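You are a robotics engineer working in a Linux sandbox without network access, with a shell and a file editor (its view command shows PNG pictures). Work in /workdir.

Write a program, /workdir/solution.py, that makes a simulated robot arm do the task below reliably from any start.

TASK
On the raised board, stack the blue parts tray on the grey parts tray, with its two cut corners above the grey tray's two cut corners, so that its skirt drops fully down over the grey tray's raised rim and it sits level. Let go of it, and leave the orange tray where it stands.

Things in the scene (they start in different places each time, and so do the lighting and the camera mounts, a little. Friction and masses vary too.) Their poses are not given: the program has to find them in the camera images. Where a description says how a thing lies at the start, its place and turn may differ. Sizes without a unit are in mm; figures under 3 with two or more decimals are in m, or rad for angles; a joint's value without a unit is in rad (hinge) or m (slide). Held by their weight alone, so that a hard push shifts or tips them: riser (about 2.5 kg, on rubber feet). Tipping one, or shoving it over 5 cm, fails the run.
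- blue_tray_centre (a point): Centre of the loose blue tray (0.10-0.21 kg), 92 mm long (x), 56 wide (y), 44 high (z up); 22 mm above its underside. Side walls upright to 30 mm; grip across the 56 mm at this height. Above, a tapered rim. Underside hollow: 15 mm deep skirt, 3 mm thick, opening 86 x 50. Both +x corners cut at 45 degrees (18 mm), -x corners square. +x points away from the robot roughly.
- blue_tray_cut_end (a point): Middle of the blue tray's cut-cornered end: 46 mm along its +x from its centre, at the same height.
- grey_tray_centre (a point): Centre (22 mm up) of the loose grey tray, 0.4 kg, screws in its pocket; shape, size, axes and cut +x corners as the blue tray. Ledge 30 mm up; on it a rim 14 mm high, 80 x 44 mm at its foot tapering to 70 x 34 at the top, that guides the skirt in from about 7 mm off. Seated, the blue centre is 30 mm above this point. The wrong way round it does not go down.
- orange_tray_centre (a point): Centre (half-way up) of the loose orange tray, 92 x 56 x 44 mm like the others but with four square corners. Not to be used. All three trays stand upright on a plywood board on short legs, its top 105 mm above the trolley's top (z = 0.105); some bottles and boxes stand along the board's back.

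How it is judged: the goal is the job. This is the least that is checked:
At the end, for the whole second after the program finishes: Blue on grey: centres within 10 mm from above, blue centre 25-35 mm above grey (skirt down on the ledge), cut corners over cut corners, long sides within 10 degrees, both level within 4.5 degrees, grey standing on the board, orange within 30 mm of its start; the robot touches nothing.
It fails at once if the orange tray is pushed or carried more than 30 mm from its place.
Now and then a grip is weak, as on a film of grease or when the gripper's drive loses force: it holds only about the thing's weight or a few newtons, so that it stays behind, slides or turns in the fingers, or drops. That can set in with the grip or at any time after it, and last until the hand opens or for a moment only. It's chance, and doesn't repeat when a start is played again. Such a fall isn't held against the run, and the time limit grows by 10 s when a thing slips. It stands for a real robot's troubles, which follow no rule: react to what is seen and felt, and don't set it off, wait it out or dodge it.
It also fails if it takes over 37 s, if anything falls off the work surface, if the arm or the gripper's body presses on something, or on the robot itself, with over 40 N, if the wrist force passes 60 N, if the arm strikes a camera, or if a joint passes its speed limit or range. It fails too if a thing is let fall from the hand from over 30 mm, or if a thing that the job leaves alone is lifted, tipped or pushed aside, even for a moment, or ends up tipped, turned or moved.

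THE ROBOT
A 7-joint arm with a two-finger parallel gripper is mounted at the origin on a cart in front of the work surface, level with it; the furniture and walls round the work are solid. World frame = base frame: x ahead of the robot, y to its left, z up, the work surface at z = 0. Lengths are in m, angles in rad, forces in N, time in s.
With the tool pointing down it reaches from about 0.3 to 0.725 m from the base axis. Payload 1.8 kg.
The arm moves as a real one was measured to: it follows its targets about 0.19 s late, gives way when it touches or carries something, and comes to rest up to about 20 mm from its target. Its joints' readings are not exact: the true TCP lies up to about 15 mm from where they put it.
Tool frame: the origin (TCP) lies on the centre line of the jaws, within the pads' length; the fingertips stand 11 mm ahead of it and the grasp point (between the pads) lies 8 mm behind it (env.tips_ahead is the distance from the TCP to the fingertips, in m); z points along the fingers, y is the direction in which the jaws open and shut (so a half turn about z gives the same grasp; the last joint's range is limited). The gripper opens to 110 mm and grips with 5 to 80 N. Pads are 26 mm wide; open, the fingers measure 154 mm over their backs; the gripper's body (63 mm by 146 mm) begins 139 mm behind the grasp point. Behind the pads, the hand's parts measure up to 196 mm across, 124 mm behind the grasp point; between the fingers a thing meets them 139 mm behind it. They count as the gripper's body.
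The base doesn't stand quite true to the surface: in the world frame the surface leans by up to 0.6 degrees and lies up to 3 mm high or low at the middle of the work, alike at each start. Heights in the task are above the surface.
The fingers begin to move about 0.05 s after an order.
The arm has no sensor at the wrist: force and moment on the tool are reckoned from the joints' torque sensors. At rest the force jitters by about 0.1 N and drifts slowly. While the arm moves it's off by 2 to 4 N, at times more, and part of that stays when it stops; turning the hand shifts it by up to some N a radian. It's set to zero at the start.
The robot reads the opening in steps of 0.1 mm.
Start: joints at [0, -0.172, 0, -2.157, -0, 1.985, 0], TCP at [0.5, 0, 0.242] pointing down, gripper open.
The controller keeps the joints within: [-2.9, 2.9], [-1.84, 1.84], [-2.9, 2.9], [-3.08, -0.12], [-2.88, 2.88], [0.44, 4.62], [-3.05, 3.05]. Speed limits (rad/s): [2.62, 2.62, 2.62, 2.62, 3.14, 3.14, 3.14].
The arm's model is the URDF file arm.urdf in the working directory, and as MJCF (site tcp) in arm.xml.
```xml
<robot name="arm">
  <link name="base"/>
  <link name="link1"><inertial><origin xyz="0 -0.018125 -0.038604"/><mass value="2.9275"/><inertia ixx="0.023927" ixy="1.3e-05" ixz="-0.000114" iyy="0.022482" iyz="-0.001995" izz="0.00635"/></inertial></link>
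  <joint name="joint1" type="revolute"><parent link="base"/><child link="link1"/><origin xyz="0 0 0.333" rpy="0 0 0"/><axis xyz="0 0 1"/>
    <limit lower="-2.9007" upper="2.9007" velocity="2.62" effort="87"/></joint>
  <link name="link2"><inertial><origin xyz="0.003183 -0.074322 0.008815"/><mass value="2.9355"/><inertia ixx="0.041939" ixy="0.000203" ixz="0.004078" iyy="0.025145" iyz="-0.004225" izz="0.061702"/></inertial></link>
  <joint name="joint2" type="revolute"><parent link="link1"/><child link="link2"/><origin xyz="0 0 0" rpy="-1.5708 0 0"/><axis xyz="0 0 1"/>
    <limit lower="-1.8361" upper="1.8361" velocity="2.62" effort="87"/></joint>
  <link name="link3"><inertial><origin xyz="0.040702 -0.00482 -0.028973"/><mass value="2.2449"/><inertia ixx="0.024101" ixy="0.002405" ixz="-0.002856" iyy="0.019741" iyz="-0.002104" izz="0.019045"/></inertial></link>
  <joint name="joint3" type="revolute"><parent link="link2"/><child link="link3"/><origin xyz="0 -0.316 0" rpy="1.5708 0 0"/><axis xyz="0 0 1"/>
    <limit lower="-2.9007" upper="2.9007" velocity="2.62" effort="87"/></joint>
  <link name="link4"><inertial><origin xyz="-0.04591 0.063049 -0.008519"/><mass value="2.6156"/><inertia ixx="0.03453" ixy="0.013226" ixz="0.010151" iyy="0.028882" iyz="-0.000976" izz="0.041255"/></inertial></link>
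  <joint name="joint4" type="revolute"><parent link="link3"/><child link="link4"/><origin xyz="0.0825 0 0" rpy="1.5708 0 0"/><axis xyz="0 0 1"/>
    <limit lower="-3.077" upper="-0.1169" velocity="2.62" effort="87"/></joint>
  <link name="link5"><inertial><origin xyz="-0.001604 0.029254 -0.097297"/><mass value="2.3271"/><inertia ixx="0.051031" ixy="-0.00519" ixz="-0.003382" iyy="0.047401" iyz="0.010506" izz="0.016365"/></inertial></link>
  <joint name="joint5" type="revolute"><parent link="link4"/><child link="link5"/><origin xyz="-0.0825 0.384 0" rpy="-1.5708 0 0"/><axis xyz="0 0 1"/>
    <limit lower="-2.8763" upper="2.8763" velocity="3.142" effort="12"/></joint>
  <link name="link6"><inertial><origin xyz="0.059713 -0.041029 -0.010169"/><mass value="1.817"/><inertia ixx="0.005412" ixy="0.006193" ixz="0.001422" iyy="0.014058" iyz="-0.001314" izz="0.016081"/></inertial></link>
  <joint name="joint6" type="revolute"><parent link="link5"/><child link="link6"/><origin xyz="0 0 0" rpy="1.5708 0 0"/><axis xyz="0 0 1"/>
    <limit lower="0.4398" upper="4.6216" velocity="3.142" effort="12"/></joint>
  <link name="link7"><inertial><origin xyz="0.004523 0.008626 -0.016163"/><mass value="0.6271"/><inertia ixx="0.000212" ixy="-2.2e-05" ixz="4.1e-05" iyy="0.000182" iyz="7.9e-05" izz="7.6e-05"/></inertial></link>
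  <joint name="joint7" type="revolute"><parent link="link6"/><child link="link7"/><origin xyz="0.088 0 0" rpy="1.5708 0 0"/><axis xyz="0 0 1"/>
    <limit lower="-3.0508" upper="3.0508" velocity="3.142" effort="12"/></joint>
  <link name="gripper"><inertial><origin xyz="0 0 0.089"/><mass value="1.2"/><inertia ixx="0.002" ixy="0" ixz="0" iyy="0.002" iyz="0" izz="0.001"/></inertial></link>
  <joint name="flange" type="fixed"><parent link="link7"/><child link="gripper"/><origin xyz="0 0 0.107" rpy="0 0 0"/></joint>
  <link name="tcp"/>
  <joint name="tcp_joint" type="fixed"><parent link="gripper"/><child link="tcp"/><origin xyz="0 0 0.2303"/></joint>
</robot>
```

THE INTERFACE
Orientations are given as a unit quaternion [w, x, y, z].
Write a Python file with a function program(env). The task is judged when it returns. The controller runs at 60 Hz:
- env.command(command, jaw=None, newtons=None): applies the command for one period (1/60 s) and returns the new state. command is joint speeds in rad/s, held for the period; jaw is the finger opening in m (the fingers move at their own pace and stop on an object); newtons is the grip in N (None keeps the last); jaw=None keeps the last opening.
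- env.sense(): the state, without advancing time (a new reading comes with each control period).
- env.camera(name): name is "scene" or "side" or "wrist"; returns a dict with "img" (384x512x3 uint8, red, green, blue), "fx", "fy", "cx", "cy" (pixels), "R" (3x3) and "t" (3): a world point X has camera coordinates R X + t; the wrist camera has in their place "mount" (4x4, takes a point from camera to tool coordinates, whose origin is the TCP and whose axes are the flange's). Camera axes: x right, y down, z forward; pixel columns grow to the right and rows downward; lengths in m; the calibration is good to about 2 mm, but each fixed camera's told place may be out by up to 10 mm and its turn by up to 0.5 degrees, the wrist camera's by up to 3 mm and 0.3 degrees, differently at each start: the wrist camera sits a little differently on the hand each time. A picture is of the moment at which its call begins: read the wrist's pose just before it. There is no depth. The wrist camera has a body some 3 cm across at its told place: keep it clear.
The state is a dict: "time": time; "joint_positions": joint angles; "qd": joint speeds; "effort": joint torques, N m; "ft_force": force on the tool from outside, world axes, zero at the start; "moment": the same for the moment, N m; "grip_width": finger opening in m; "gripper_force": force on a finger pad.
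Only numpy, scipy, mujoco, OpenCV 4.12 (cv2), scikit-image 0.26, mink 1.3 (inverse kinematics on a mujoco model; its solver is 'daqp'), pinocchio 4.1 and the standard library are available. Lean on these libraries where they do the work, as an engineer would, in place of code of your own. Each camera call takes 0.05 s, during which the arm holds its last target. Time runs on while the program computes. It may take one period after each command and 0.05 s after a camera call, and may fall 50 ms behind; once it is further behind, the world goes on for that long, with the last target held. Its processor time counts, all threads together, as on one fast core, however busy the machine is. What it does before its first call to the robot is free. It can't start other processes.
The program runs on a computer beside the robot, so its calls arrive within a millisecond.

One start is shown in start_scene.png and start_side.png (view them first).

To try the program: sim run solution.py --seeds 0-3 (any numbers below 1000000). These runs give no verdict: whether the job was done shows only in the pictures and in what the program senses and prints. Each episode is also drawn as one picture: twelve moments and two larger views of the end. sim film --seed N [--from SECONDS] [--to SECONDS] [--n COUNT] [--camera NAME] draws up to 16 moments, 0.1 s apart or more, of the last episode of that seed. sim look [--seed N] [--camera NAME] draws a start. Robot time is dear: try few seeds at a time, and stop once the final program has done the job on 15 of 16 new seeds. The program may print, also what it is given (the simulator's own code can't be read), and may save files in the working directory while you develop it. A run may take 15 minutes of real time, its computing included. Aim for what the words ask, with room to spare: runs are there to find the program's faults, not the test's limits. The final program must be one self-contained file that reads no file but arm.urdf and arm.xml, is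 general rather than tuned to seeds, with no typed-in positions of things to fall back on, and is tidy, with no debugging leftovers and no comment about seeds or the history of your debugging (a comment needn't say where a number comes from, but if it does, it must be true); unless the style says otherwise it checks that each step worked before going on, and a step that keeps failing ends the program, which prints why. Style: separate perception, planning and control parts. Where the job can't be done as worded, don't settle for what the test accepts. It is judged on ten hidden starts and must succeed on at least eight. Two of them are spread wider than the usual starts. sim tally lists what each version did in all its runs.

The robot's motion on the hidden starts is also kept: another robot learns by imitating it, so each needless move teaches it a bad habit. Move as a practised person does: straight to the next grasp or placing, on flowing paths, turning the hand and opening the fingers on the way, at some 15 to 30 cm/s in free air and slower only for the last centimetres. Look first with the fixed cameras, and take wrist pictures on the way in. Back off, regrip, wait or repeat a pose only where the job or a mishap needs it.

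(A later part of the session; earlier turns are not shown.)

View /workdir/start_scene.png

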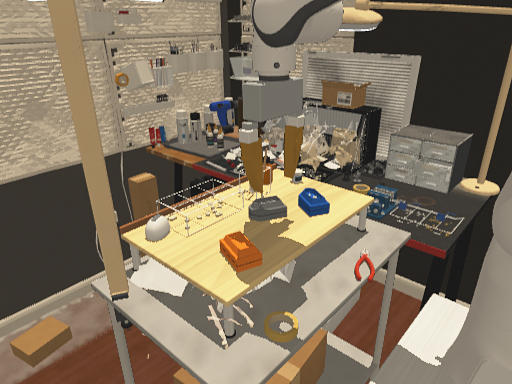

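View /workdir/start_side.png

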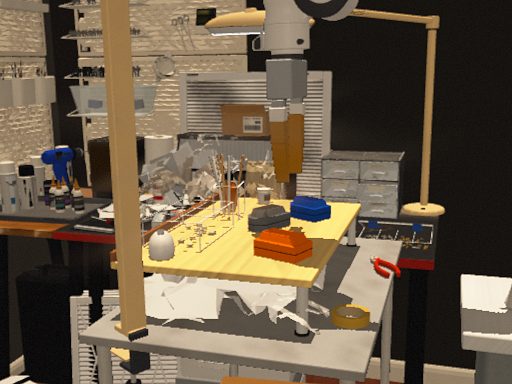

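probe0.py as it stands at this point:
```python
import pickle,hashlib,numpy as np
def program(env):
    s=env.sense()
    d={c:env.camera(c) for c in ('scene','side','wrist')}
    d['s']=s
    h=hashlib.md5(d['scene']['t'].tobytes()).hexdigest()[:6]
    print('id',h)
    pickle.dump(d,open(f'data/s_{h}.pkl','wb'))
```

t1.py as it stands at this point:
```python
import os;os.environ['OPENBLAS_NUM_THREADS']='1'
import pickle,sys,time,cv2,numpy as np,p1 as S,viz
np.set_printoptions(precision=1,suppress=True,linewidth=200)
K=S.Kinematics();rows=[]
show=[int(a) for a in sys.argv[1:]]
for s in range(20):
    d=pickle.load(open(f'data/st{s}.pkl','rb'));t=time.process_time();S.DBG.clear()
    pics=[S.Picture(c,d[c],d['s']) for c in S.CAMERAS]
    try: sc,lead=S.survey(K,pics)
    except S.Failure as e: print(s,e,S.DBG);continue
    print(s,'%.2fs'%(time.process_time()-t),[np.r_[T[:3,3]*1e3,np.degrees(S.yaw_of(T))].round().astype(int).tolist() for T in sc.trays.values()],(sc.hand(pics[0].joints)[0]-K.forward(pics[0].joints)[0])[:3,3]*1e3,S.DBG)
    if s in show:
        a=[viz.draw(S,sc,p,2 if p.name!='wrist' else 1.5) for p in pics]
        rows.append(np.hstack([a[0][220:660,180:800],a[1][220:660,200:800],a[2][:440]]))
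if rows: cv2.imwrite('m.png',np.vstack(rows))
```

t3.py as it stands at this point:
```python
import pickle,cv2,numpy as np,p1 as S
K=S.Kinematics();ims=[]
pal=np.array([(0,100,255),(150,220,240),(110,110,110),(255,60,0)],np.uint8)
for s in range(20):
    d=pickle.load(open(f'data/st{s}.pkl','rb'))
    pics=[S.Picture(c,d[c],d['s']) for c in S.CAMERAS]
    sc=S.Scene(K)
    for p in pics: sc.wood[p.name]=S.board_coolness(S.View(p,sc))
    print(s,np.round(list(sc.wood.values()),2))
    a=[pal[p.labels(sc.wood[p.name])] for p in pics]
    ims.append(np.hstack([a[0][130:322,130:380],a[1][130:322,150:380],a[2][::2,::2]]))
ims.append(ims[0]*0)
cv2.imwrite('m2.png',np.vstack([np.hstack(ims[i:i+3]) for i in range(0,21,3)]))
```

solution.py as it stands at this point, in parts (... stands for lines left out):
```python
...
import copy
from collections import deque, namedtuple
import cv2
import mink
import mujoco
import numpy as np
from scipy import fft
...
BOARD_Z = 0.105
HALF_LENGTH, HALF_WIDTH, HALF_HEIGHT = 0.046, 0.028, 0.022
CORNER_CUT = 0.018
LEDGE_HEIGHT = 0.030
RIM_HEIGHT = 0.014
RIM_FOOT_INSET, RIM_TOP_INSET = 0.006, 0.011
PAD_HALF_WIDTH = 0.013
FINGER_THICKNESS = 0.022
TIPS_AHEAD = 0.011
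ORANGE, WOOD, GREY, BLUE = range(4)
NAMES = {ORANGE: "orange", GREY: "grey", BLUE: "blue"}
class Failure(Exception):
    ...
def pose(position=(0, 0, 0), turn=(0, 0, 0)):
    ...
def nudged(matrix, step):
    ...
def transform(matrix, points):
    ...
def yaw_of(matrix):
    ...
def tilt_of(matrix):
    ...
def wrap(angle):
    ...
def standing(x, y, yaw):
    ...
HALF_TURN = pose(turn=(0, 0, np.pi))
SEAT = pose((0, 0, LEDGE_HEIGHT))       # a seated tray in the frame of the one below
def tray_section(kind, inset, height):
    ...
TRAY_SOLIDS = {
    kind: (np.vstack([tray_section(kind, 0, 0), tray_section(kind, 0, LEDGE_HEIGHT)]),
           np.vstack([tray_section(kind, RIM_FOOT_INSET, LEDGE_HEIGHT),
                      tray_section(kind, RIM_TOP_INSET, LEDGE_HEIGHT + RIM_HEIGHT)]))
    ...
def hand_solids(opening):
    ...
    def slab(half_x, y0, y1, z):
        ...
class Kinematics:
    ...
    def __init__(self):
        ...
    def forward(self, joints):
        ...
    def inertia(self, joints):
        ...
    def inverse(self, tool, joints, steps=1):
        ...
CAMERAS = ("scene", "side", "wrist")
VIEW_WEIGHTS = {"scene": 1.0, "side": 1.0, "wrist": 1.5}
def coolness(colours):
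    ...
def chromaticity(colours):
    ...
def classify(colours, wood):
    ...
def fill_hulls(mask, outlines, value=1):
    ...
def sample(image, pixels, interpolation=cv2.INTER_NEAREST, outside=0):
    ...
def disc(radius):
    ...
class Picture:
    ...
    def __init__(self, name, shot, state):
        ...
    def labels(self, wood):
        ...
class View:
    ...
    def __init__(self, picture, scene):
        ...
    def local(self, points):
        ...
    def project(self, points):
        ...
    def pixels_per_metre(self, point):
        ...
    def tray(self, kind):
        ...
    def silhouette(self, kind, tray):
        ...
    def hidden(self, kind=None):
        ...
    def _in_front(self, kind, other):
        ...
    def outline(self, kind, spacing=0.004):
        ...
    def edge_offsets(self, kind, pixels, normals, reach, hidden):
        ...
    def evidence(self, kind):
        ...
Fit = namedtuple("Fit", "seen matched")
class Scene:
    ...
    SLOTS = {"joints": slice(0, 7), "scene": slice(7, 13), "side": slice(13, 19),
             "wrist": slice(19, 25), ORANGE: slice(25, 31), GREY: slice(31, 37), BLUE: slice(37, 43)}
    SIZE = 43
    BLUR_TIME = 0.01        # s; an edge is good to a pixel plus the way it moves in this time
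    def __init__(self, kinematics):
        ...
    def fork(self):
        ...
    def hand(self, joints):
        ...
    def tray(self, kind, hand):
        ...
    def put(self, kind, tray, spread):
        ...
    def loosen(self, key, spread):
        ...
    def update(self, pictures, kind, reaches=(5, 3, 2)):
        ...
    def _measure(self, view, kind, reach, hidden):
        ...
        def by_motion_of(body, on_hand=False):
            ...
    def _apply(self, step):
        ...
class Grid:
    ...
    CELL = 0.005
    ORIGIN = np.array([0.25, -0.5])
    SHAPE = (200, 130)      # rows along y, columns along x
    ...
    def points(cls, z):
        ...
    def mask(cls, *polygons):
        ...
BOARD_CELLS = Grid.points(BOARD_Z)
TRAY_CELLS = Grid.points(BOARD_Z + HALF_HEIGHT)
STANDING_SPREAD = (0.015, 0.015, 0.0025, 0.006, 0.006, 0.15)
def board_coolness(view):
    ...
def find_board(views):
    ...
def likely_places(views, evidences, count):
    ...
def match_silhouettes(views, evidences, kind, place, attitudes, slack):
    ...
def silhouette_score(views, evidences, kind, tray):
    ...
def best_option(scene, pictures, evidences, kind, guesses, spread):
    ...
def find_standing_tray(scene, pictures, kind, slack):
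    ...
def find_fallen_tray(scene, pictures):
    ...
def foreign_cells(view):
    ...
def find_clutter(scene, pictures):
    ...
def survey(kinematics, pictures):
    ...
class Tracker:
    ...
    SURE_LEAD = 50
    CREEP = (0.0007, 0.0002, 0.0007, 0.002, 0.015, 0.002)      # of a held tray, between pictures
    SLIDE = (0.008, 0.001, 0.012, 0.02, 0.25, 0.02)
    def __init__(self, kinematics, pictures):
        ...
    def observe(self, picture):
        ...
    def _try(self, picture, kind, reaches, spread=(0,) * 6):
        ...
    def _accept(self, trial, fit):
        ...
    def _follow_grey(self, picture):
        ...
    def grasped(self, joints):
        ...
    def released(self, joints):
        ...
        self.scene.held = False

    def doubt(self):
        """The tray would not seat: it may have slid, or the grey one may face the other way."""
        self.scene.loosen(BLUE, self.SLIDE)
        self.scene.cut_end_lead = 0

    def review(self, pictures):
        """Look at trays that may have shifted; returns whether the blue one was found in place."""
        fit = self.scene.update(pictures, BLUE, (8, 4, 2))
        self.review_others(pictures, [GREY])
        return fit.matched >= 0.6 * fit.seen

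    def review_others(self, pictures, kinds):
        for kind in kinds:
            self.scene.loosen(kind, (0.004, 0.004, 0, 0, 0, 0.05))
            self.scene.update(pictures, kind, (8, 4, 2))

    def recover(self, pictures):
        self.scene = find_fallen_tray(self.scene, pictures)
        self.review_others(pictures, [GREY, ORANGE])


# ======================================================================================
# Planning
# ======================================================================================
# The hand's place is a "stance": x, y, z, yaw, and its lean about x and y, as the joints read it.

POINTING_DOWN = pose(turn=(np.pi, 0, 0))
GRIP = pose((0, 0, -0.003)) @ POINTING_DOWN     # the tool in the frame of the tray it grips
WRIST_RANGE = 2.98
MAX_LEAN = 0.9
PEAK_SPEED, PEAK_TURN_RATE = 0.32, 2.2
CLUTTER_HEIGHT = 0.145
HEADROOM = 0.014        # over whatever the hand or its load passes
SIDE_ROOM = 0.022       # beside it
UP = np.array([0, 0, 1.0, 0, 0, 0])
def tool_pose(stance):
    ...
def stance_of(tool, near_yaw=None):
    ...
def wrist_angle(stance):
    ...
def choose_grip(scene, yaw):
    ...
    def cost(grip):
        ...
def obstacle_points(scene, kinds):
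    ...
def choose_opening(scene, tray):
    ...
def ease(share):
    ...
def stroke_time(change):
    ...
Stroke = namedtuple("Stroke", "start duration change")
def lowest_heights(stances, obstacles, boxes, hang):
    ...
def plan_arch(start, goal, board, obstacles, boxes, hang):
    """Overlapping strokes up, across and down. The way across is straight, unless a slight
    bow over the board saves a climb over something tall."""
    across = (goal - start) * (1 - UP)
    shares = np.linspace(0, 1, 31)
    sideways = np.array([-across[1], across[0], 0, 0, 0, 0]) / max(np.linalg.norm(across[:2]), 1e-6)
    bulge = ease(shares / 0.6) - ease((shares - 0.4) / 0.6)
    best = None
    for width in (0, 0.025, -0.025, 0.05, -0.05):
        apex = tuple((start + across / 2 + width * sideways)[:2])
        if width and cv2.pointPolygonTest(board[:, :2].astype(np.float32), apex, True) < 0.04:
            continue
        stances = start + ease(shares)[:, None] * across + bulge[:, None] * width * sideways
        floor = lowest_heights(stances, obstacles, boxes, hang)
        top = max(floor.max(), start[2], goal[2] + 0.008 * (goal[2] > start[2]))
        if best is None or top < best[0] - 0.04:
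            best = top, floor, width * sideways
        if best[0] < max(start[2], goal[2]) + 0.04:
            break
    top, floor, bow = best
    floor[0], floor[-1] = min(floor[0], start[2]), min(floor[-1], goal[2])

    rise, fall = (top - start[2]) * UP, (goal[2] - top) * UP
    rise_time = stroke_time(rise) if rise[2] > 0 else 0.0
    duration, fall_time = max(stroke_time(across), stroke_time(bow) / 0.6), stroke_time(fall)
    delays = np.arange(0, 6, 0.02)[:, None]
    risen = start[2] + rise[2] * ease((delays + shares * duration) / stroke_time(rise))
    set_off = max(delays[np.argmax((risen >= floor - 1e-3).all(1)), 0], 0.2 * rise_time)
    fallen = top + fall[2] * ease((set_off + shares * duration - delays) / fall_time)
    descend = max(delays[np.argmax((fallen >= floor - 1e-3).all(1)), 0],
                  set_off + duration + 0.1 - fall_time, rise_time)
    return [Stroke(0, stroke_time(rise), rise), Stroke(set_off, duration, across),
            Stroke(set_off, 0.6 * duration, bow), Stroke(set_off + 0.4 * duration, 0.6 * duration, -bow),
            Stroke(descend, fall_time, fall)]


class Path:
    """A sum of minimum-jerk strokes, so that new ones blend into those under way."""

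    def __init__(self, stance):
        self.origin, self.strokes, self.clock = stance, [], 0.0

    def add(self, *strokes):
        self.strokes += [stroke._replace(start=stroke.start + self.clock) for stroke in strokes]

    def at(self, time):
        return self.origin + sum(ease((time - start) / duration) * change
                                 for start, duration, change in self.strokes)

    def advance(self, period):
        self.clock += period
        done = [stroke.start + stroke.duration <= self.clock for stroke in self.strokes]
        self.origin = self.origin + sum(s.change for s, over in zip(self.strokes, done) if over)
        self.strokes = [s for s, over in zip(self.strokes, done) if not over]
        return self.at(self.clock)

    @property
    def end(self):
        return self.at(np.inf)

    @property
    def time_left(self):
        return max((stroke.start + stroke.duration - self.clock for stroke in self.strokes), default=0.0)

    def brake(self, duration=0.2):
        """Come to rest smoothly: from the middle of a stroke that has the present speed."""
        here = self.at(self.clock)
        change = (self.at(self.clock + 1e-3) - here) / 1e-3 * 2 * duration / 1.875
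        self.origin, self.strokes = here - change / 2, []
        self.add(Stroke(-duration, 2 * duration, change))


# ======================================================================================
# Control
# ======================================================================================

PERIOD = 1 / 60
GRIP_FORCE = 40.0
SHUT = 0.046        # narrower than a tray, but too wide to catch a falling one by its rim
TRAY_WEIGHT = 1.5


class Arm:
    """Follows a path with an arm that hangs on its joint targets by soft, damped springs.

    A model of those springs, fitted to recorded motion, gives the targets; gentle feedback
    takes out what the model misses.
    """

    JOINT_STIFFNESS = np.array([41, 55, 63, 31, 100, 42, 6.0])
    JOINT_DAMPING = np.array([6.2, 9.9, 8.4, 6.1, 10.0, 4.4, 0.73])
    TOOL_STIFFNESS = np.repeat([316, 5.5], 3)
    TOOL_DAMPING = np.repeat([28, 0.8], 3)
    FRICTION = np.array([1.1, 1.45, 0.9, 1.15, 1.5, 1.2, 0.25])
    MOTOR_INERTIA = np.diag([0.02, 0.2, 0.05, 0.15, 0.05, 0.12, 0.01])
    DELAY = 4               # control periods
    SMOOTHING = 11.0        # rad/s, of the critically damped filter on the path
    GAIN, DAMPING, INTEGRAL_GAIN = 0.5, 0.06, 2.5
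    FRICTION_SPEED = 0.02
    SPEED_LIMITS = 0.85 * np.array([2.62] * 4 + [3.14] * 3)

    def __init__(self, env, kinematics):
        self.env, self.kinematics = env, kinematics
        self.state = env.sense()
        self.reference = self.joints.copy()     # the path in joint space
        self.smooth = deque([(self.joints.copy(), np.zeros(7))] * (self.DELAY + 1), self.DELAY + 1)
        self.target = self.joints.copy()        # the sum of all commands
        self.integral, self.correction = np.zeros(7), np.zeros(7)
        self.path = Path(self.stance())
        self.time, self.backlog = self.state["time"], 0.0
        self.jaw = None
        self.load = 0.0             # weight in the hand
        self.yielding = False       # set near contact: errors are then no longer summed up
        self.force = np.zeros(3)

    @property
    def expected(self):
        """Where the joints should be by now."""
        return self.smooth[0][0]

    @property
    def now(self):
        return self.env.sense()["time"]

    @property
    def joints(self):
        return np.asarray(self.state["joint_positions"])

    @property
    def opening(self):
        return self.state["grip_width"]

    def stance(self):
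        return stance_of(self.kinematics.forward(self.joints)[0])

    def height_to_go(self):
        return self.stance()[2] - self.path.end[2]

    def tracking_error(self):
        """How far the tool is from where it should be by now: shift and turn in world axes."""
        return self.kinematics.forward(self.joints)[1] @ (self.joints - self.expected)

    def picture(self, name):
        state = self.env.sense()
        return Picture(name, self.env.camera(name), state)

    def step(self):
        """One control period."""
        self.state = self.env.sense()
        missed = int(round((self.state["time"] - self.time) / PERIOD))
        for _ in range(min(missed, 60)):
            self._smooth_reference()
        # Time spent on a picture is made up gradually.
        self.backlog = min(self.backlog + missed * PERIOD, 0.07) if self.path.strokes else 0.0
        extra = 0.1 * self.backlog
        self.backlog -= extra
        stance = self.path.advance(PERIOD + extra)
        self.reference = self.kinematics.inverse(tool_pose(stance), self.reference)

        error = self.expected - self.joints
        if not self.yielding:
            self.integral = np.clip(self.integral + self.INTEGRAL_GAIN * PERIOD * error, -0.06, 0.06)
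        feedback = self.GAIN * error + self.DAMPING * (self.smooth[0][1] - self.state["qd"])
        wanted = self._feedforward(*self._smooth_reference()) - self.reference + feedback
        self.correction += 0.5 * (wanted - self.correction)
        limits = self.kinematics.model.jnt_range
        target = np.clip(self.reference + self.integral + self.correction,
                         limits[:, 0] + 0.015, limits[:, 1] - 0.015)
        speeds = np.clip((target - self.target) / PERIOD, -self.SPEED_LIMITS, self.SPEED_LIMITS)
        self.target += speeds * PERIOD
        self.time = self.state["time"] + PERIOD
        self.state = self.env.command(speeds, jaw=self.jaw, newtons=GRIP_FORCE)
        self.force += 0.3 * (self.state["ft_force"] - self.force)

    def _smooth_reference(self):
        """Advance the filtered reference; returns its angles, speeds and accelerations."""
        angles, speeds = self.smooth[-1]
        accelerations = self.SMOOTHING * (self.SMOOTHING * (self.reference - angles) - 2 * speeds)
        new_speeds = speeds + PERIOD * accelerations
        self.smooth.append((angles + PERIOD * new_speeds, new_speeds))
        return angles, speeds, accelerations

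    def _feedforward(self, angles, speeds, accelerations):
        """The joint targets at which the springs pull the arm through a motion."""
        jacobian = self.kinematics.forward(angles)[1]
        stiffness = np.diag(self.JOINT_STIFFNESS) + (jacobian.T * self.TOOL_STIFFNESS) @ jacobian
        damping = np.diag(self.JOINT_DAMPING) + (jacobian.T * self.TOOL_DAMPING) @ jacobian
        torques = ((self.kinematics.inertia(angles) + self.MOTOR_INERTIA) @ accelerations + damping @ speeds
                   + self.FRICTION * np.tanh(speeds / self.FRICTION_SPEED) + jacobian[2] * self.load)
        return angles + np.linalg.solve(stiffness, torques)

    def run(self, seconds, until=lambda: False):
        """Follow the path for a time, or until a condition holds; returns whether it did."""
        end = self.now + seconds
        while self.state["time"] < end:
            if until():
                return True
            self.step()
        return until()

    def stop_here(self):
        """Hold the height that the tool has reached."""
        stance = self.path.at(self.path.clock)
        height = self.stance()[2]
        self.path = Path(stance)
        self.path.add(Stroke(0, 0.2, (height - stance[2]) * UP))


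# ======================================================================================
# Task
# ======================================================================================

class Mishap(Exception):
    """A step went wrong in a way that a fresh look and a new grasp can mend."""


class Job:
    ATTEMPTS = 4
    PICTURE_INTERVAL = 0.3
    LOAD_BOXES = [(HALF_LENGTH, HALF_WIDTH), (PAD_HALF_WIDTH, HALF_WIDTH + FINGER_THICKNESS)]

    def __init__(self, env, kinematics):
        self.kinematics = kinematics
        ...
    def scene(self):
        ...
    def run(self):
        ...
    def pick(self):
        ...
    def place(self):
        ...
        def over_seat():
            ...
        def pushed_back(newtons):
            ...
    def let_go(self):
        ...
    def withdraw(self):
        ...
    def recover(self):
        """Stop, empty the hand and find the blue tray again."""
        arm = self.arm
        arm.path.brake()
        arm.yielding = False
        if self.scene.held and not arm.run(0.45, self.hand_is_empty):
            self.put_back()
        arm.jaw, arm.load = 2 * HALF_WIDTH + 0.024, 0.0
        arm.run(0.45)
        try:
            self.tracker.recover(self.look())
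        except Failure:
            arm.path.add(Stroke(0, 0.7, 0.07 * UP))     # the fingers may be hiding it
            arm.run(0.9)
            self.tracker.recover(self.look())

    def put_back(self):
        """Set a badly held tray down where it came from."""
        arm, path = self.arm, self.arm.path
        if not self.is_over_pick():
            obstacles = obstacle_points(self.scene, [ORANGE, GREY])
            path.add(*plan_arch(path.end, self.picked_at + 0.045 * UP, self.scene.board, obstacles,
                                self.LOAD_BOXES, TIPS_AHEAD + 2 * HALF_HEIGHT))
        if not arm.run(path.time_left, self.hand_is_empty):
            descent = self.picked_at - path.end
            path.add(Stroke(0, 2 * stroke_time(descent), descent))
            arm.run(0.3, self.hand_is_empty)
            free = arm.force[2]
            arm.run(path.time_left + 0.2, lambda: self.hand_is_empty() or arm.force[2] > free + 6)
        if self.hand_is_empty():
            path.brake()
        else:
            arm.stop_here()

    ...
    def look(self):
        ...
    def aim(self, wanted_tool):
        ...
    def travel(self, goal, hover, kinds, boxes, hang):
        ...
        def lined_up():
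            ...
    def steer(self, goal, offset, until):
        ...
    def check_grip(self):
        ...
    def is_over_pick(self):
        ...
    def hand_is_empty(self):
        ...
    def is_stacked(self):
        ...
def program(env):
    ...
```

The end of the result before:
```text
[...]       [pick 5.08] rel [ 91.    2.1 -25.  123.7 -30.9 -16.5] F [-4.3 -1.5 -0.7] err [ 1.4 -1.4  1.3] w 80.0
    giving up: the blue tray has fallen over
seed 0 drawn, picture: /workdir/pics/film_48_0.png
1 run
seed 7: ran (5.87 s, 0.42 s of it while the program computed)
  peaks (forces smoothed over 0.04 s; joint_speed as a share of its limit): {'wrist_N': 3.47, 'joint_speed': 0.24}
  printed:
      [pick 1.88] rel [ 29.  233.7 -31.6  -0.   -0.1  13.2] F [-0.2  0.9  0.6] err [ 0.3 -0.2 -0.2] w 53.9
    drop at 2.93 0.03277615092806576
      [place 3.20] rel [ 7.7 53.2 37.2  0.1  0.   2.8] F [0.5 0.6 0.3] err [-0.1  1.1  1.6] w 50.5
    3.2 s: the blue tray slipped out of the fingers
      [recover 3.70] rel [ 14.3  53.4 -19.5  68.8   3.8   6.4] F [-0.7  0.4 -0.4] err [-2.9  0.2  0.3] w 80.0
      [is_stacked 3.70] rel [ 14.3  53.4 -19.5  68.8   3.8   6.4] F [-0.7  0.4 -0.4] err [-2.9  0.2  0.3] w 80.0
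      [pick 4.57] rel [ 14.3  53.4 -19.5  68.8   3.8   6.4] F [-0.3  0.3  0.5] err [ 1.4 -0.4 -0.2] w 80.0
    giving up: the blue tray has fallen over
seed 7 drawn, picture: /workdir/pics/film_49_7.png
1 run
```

```bash
cd /workdir; cat > vr.py <<'E'
import pickle,sys,numpy as np,cv2,solution as S,viz
K=S.Kinematics();ims=[]
def mk(d): sc=S.Scene(K);vars(sc).update(d);sc.kinematics=K;return sc
for r in sys.argv[1:]:
    r,k=(r.split(':')+['-1'])[:2]
    L=pickle.load(open(f'data/run{r}.pkl','rb'));e=[e for e in L['ev'] if e[0]=='recover'][int(k)];sc=mk(e[3]);row=[]
    for (t,d),h in zip(L['pics'][e[2]-3:e[2]],(60,70,130)):
        p=S.Picture.__new__(S.Picture);vars(p).update(d);z=220/h;im=viz.draw(S,sc,p,z)
        c=S.View(p,sc).project(sc.trays[3][:3,3])*z;row.append(cv2.getRectSubPix(im,(440,400),tuple(map(float,c))))
    ims.append(np.hstack(row))
cv2.imwrite('m.png',np.vstack(ims))
E
python vr.py 12 13:0 14 0 7
```

View /workdir/m.png

View /workdir/pics/film_47_13.png

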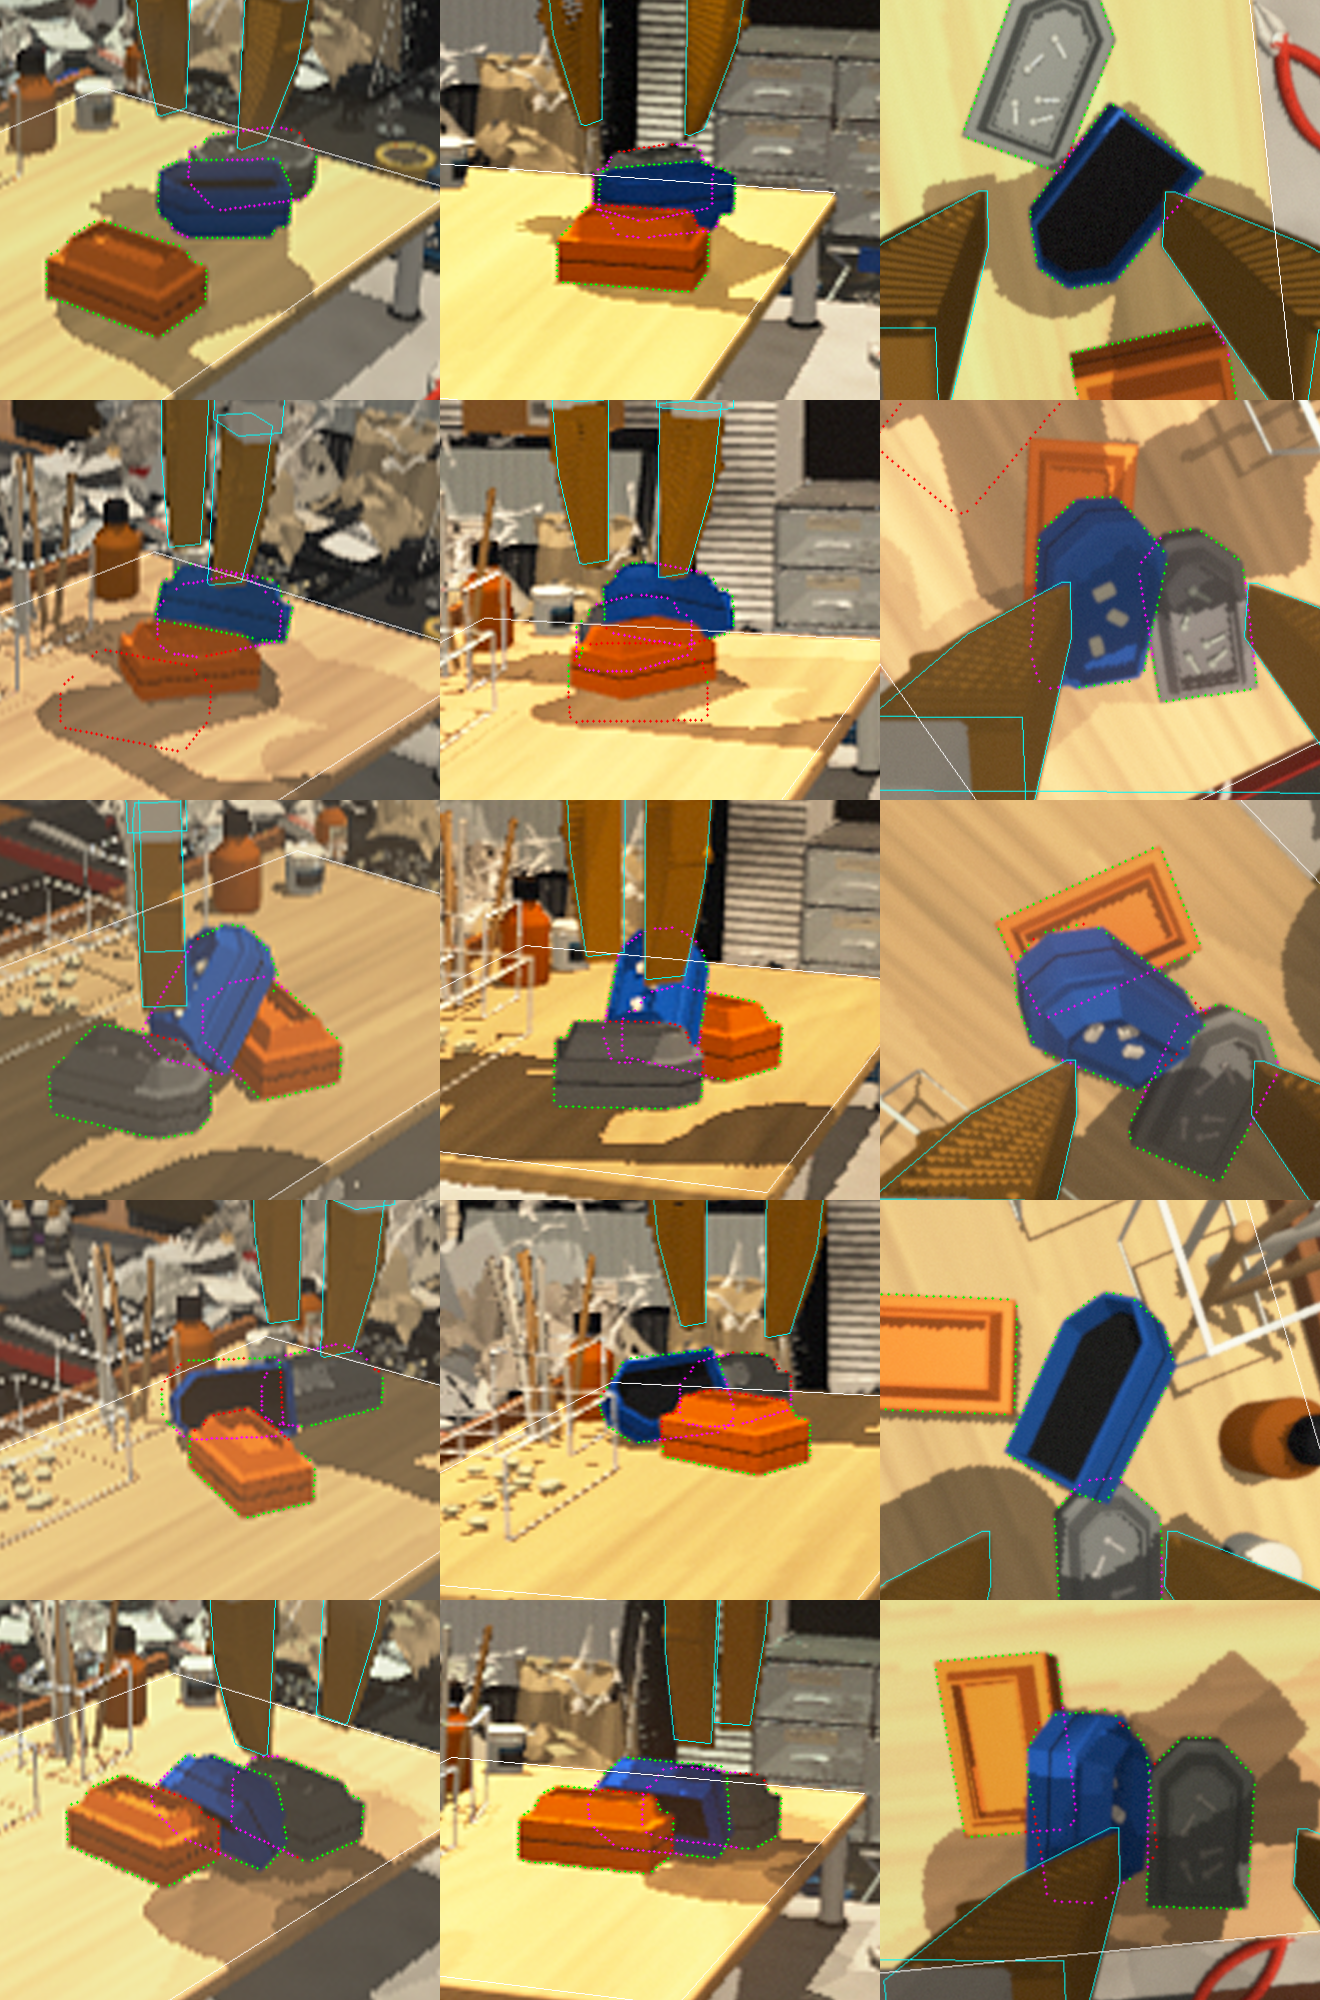

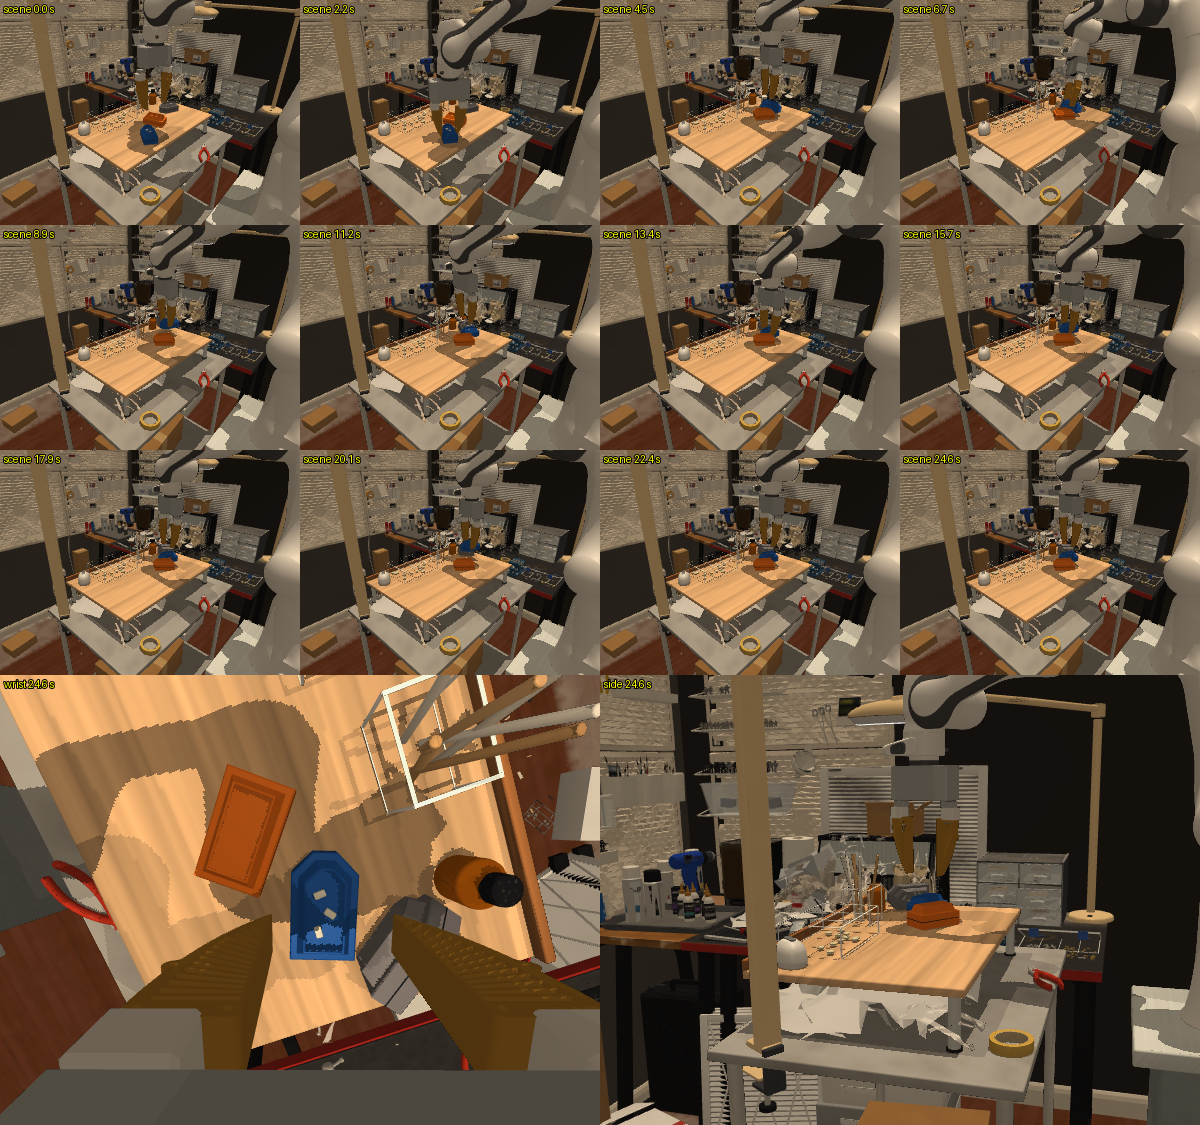

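```bash
cd /workdir; python - <<'E'
s=open('solution.py').read()
def rep(a,b):
    global s
    assert a in s,a
    s=s.replace(a,b)
a=s.index('\n    def brake(self');b=s.index('\n\n# ====',a)
s=s[:a]+s[b:]
rep('''    def stop_here(self):''','''    def brake(self):
        """Drop the path and come to rest in the shortest way that does not overshoot."""
        angles, speeds = self.smooth[-1]
        rest = self.kinematics.forward(angles + speeds / self.SMOOTHING)[0]
        self.path = Path(stance_of(rest, self.path.at(self.path.clock)[3]))

    def stop_here(self):''')
rep("        arm.path.brake()\n","        arm.brake()\n")
rep("            path.brake()\n","            arm.brake()\n")
rep("ATTEMPTS = 4","ATTEMPTS = 6")
a=s.index('    def review(self');b=s.index('# ====',a)
s=s[:a]+'''    def review(self, pictures):
        """Look at both trays of the stack; returns whether the blue one was found in place."""
        fit = self.scene.update(pictures, BLUE, (8, 4, 2))
        self._refit(pictures, GREY)
        return fit.matched >= 0.6 * fit.seen

    def recover(self, pictures):
        """Find the blue tray anew, and the others too if it has knocked them away."""
        self.scene = find_fallen_tray(self.scene, pictures)
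        for kind in (ORANGE, GREY):
            fit = self._refit(pictures, kind)
            if fit.matched < 0.25 * fit.seen:
                self.scene, _ = find_standing_tray(self.scene, pictures, kind, 0.002)

    def _refit(self, pictures, kind):
        self.scene.loosen(kind, (0.004, 0.004, 0, 0, 0, 0.05))
        return self.scene.update(pictures, kind, (8, 4, 2))


'''+s[b:]
open('solution.py','w').write(s)
E
sim run probe0.py --seeds 30-59 | grep -E '^seed.*ran|id ' | paste - - | awk '{gsub(":","",$2); print "mv data/s_"$NF".pkl data/st"$2".pkl"}' | sh
cat > t7.py <<'E'
import os;os.environ['OPENBLAS_NUM_THREADS']='1'
import pickle,sys,cv2,numpy as np,solution as S,viz
K=S.Kinematics();ims=[]
for s in range(int(sys.argv[1]),int(sys.argv[2])):
    d=pickle.load(open(f'data/st{s}.pkl','rb'))
    pics=[S.Picture(c,d[c],d['s']) for c in S.CAMERAS]
    try: sc=S.survey(K,pics)
    except S.Failure as e: print(s,e);continue
    g=S.choose_grip(sc,0);a=S.stance_of(sc.trays[3]@g);b=S.stance_of(sc.trays[2]@S.SEAT@g)+.028*S.UP
    st=S.plan_arch(a,b,sc.board,S.obstacle_points(sc,[0,2]),S.Job.LOAD_BOXES,.019)
    print(s,'lead',sc.cut_end_lead,(a[:2]*1e3).round(),(b[:2]*1e3).round(),'q7',np.round([S.wrist_angle(a),S.wrist_angle(b)],2),'open',S.choose_opening(sc,sc.trays[3]).round(3),'rise',(st[0].change[2]*1e3).round(),'bow',np.linalg.norm(st[2].change).round(3),[tuple(sc.fork().update(pics,k,(2,))) for k in (3,0,2)])
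    im=np.hstack([viz.draw(S,sc,pics[0],1.5)[200:440,170:580],viz.draw(S,sc,pics[2],.75)[:240]]);cv2.putText(im,str(s),(3,20),0,.7,(0,255,0),2);ims.append(im)
while len(ims)%3: ims.append(ims[0]*0)
cv2.imwrite('m.png',np.vstack([np.hstack(ims[i:i+3]) for i in range(0,len(ims),3)]))
E
python t7.py 30 60
```

View /workdir/m.png

```text
30 lead 63 [481.  60.] [ 567. -165.] q7 [0.41 2.19] open 0.08 rise 67.0 bow 0.0 [(173, 173), (218, 204), (185, 162)]
31 lead 37 [478. 131.] [ 591. -192.] q7 [-2.5   0.04] open 0.08 rise 67.0 bow 0.0 [(168, 159), (191, 158), (111, 100)]
32 lead 32 [ 497. -251.] [ 458. -143.] q7 [-0.67  0.96] open 0.074 rise 66.0 bow 0.0 [(126, 126), (217, 216), (130, 100)]
33 lead 31 [468. 113.] [ 478. -255.] q7 [ 0.31 -0.29] open 0.08 rise 68.0 bow 0.0 [(158, 158), (185, 185), (156, 100)]
34 lead 63 [ 545. -232.] [ 464. -108.] q7 [-0.94 -0.15] open 0.08 rise 66.0 bow 0.025 [(133, 128), (192, 186), (176, 146)]
35 lead 50 [510. -54.] [ 512. -178.] q7 [-0.82 -1.09] open 0.08 rise 67.0 bow 0.0 [(162, 162), (177, 159), (158, 136)]
36 lead 43 [457. 117.] [ 491. -219.] q7 [ 1.1  -1.27] open 0.08 rise 66.0 bow 0.0 [(147, 146), (175, 155), (156, 117)]
37 lead 42 [561. 115.] [471. -77.] q7 [ 1.18 -0.69] open 0.08 rise 67.0 bow 0.0 [(181, 170), (145, 100), (176, 155)]
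38 lead 67 [ 475. -289.] [ 499. -107.] q7 [-0.76  0.33] open 0.08 rise 64.0 bow 0.025 [(138, 138), (204, 190), (169, 135)]
39 lead 59 [498. -93.] [533. 139.] q7 [ 0.32 -1.79] open 0.08 rise 64.0 bow 0.0 [(168, 168), (135, 111), (181, 181)]
40 lead 54 [ 601. -113.] [446. 143.] q7 [-0.23  1.65] open 0.08 rise 65.0 bow 0.025 [(191, 187), (185, 129), (136, 136)]
41 lead 21 [552. -28.] [ 527. -273.] q7 [-3.04 -0.08] open 0.08 rise 68.0 bow 0.0 [(171, 171), (212, 194), (143, 86)]
42 lead 73 [499. 130.] [473.  -9.] q7 [0.2  1.05] open 0.08 rise 66.0 bow 0.0 [(175, 175), (178, 148), (162, 150)]
43 lead 87 [536. -17.] [498. 195.] q7 [-0.05  0.59] open 0.08 rise 65.0 bow 0.0 [(175, 175), (170, 121), (189, 174)]
44 lead 39 [468.  13.] [ 458. -181.] q7 [-0.21  2.2 ] open 0.08 rise 66.0 bow 0.0 [(165, 165), (168, 147), (149, 124)]
45 lead 59 [ 614. -227.] [514. -20.] q7 [-1.19  2.34] open 0.08 rise 66.0 bow 0.0 [(134, 134), (191, 174), (167, 154)]
46 lead 48 [544.  70.] [594. -88.] q7 [-0.44 -2.29] open 0.08 rise 66.0 bow 0.025 [(194, 193), (191, 150), (142, 133)]
47 lead 50 [ 597. -237.] [442.  82.] q7 [-0.94  2.  ] open 0.08 rise 64.0 bow 0.0 [(128, 128), (171, 153), (161, 134)]
48 lead 51 [ 548. -257.] [ 550. -109.] q7 [-0.57 -0.6 ] open 0.08 rise 65.0 bow 0.0 [(132, 131), (211, 210), (195, 175)]
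49 lead 64 [497. -35.] [548. 160.] q7 [2.14 0.11] open 0.08 rise 65.0 bow 0.0 [(186, 186), (161, 110), (197, 185)]
50 lead 29 [470.  47.] [ 541. -225.] q7 [ 0.16 -2.11] open 0.08 rise 68.0 bow 0.0 [(180, 180), (162, 149), (121, 89)]
51 lead 65 [ 504. -159.] [441. -29.] q7 [-1.04  1.82] open 0.08 rise 66.0 bow 0.0 [(143, 141), (203, 199), (192, 154)]
52 lead 90 [ 541. -196.] [554.  99.] q7 [0.03 1.9 ] open 0.08 rise 64.0 bow 0.05 [(134, 133), (197, 163), (191, 188)]
53 lead 76 [ 468. -226.] [ 542. -128.] q7 [-0.96  1.74] open 0.08 rise 66.0 bow 0.0 [(161, 160), (175, 173), (195, 184)]
54 lead 69 [492.  61.] [566. 206.] q7 [ 0.08 -0.16] open 0.08 rise 65.0 bow 0.0 [(180, 180), (197, 162), (204, 179)]
55 lead 51 [548.  44.] [471. -83.] q7 [ 0.29 -0.32] open 0.08 rise 67.0 bow 0.0 [(191, 190), (140, 78), (174, 147)]
56 lead 27 [490. 141.] [ 478. -242.] q7 [ 0.03 -1.48] open 0.08 rise 68.0 bow 0.0 [(175, 175), (183, 165), (156, 95)]
57 lead 58 [ 604. -279.] [ 560. -157.] q7 [-1.1 -1.8] open 0.08 rise 66.0 bow 0.025 [(78, 75), (188, 182), (183, 147)]
58 lead 59 [556. 174.] [ 453. -119.] q7 [0.93 2.92] open 0.08 rise 68.0 bow 0.0 [(190, 190), (140, 71), (164, 135)]
59 lead 68 [548. -53.] [539. 111.] q7 [-0.38  2.92] open 0.08 rise 66.0 bow 0.0 [(178, 178), (185, 144), (200, 186)]
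```

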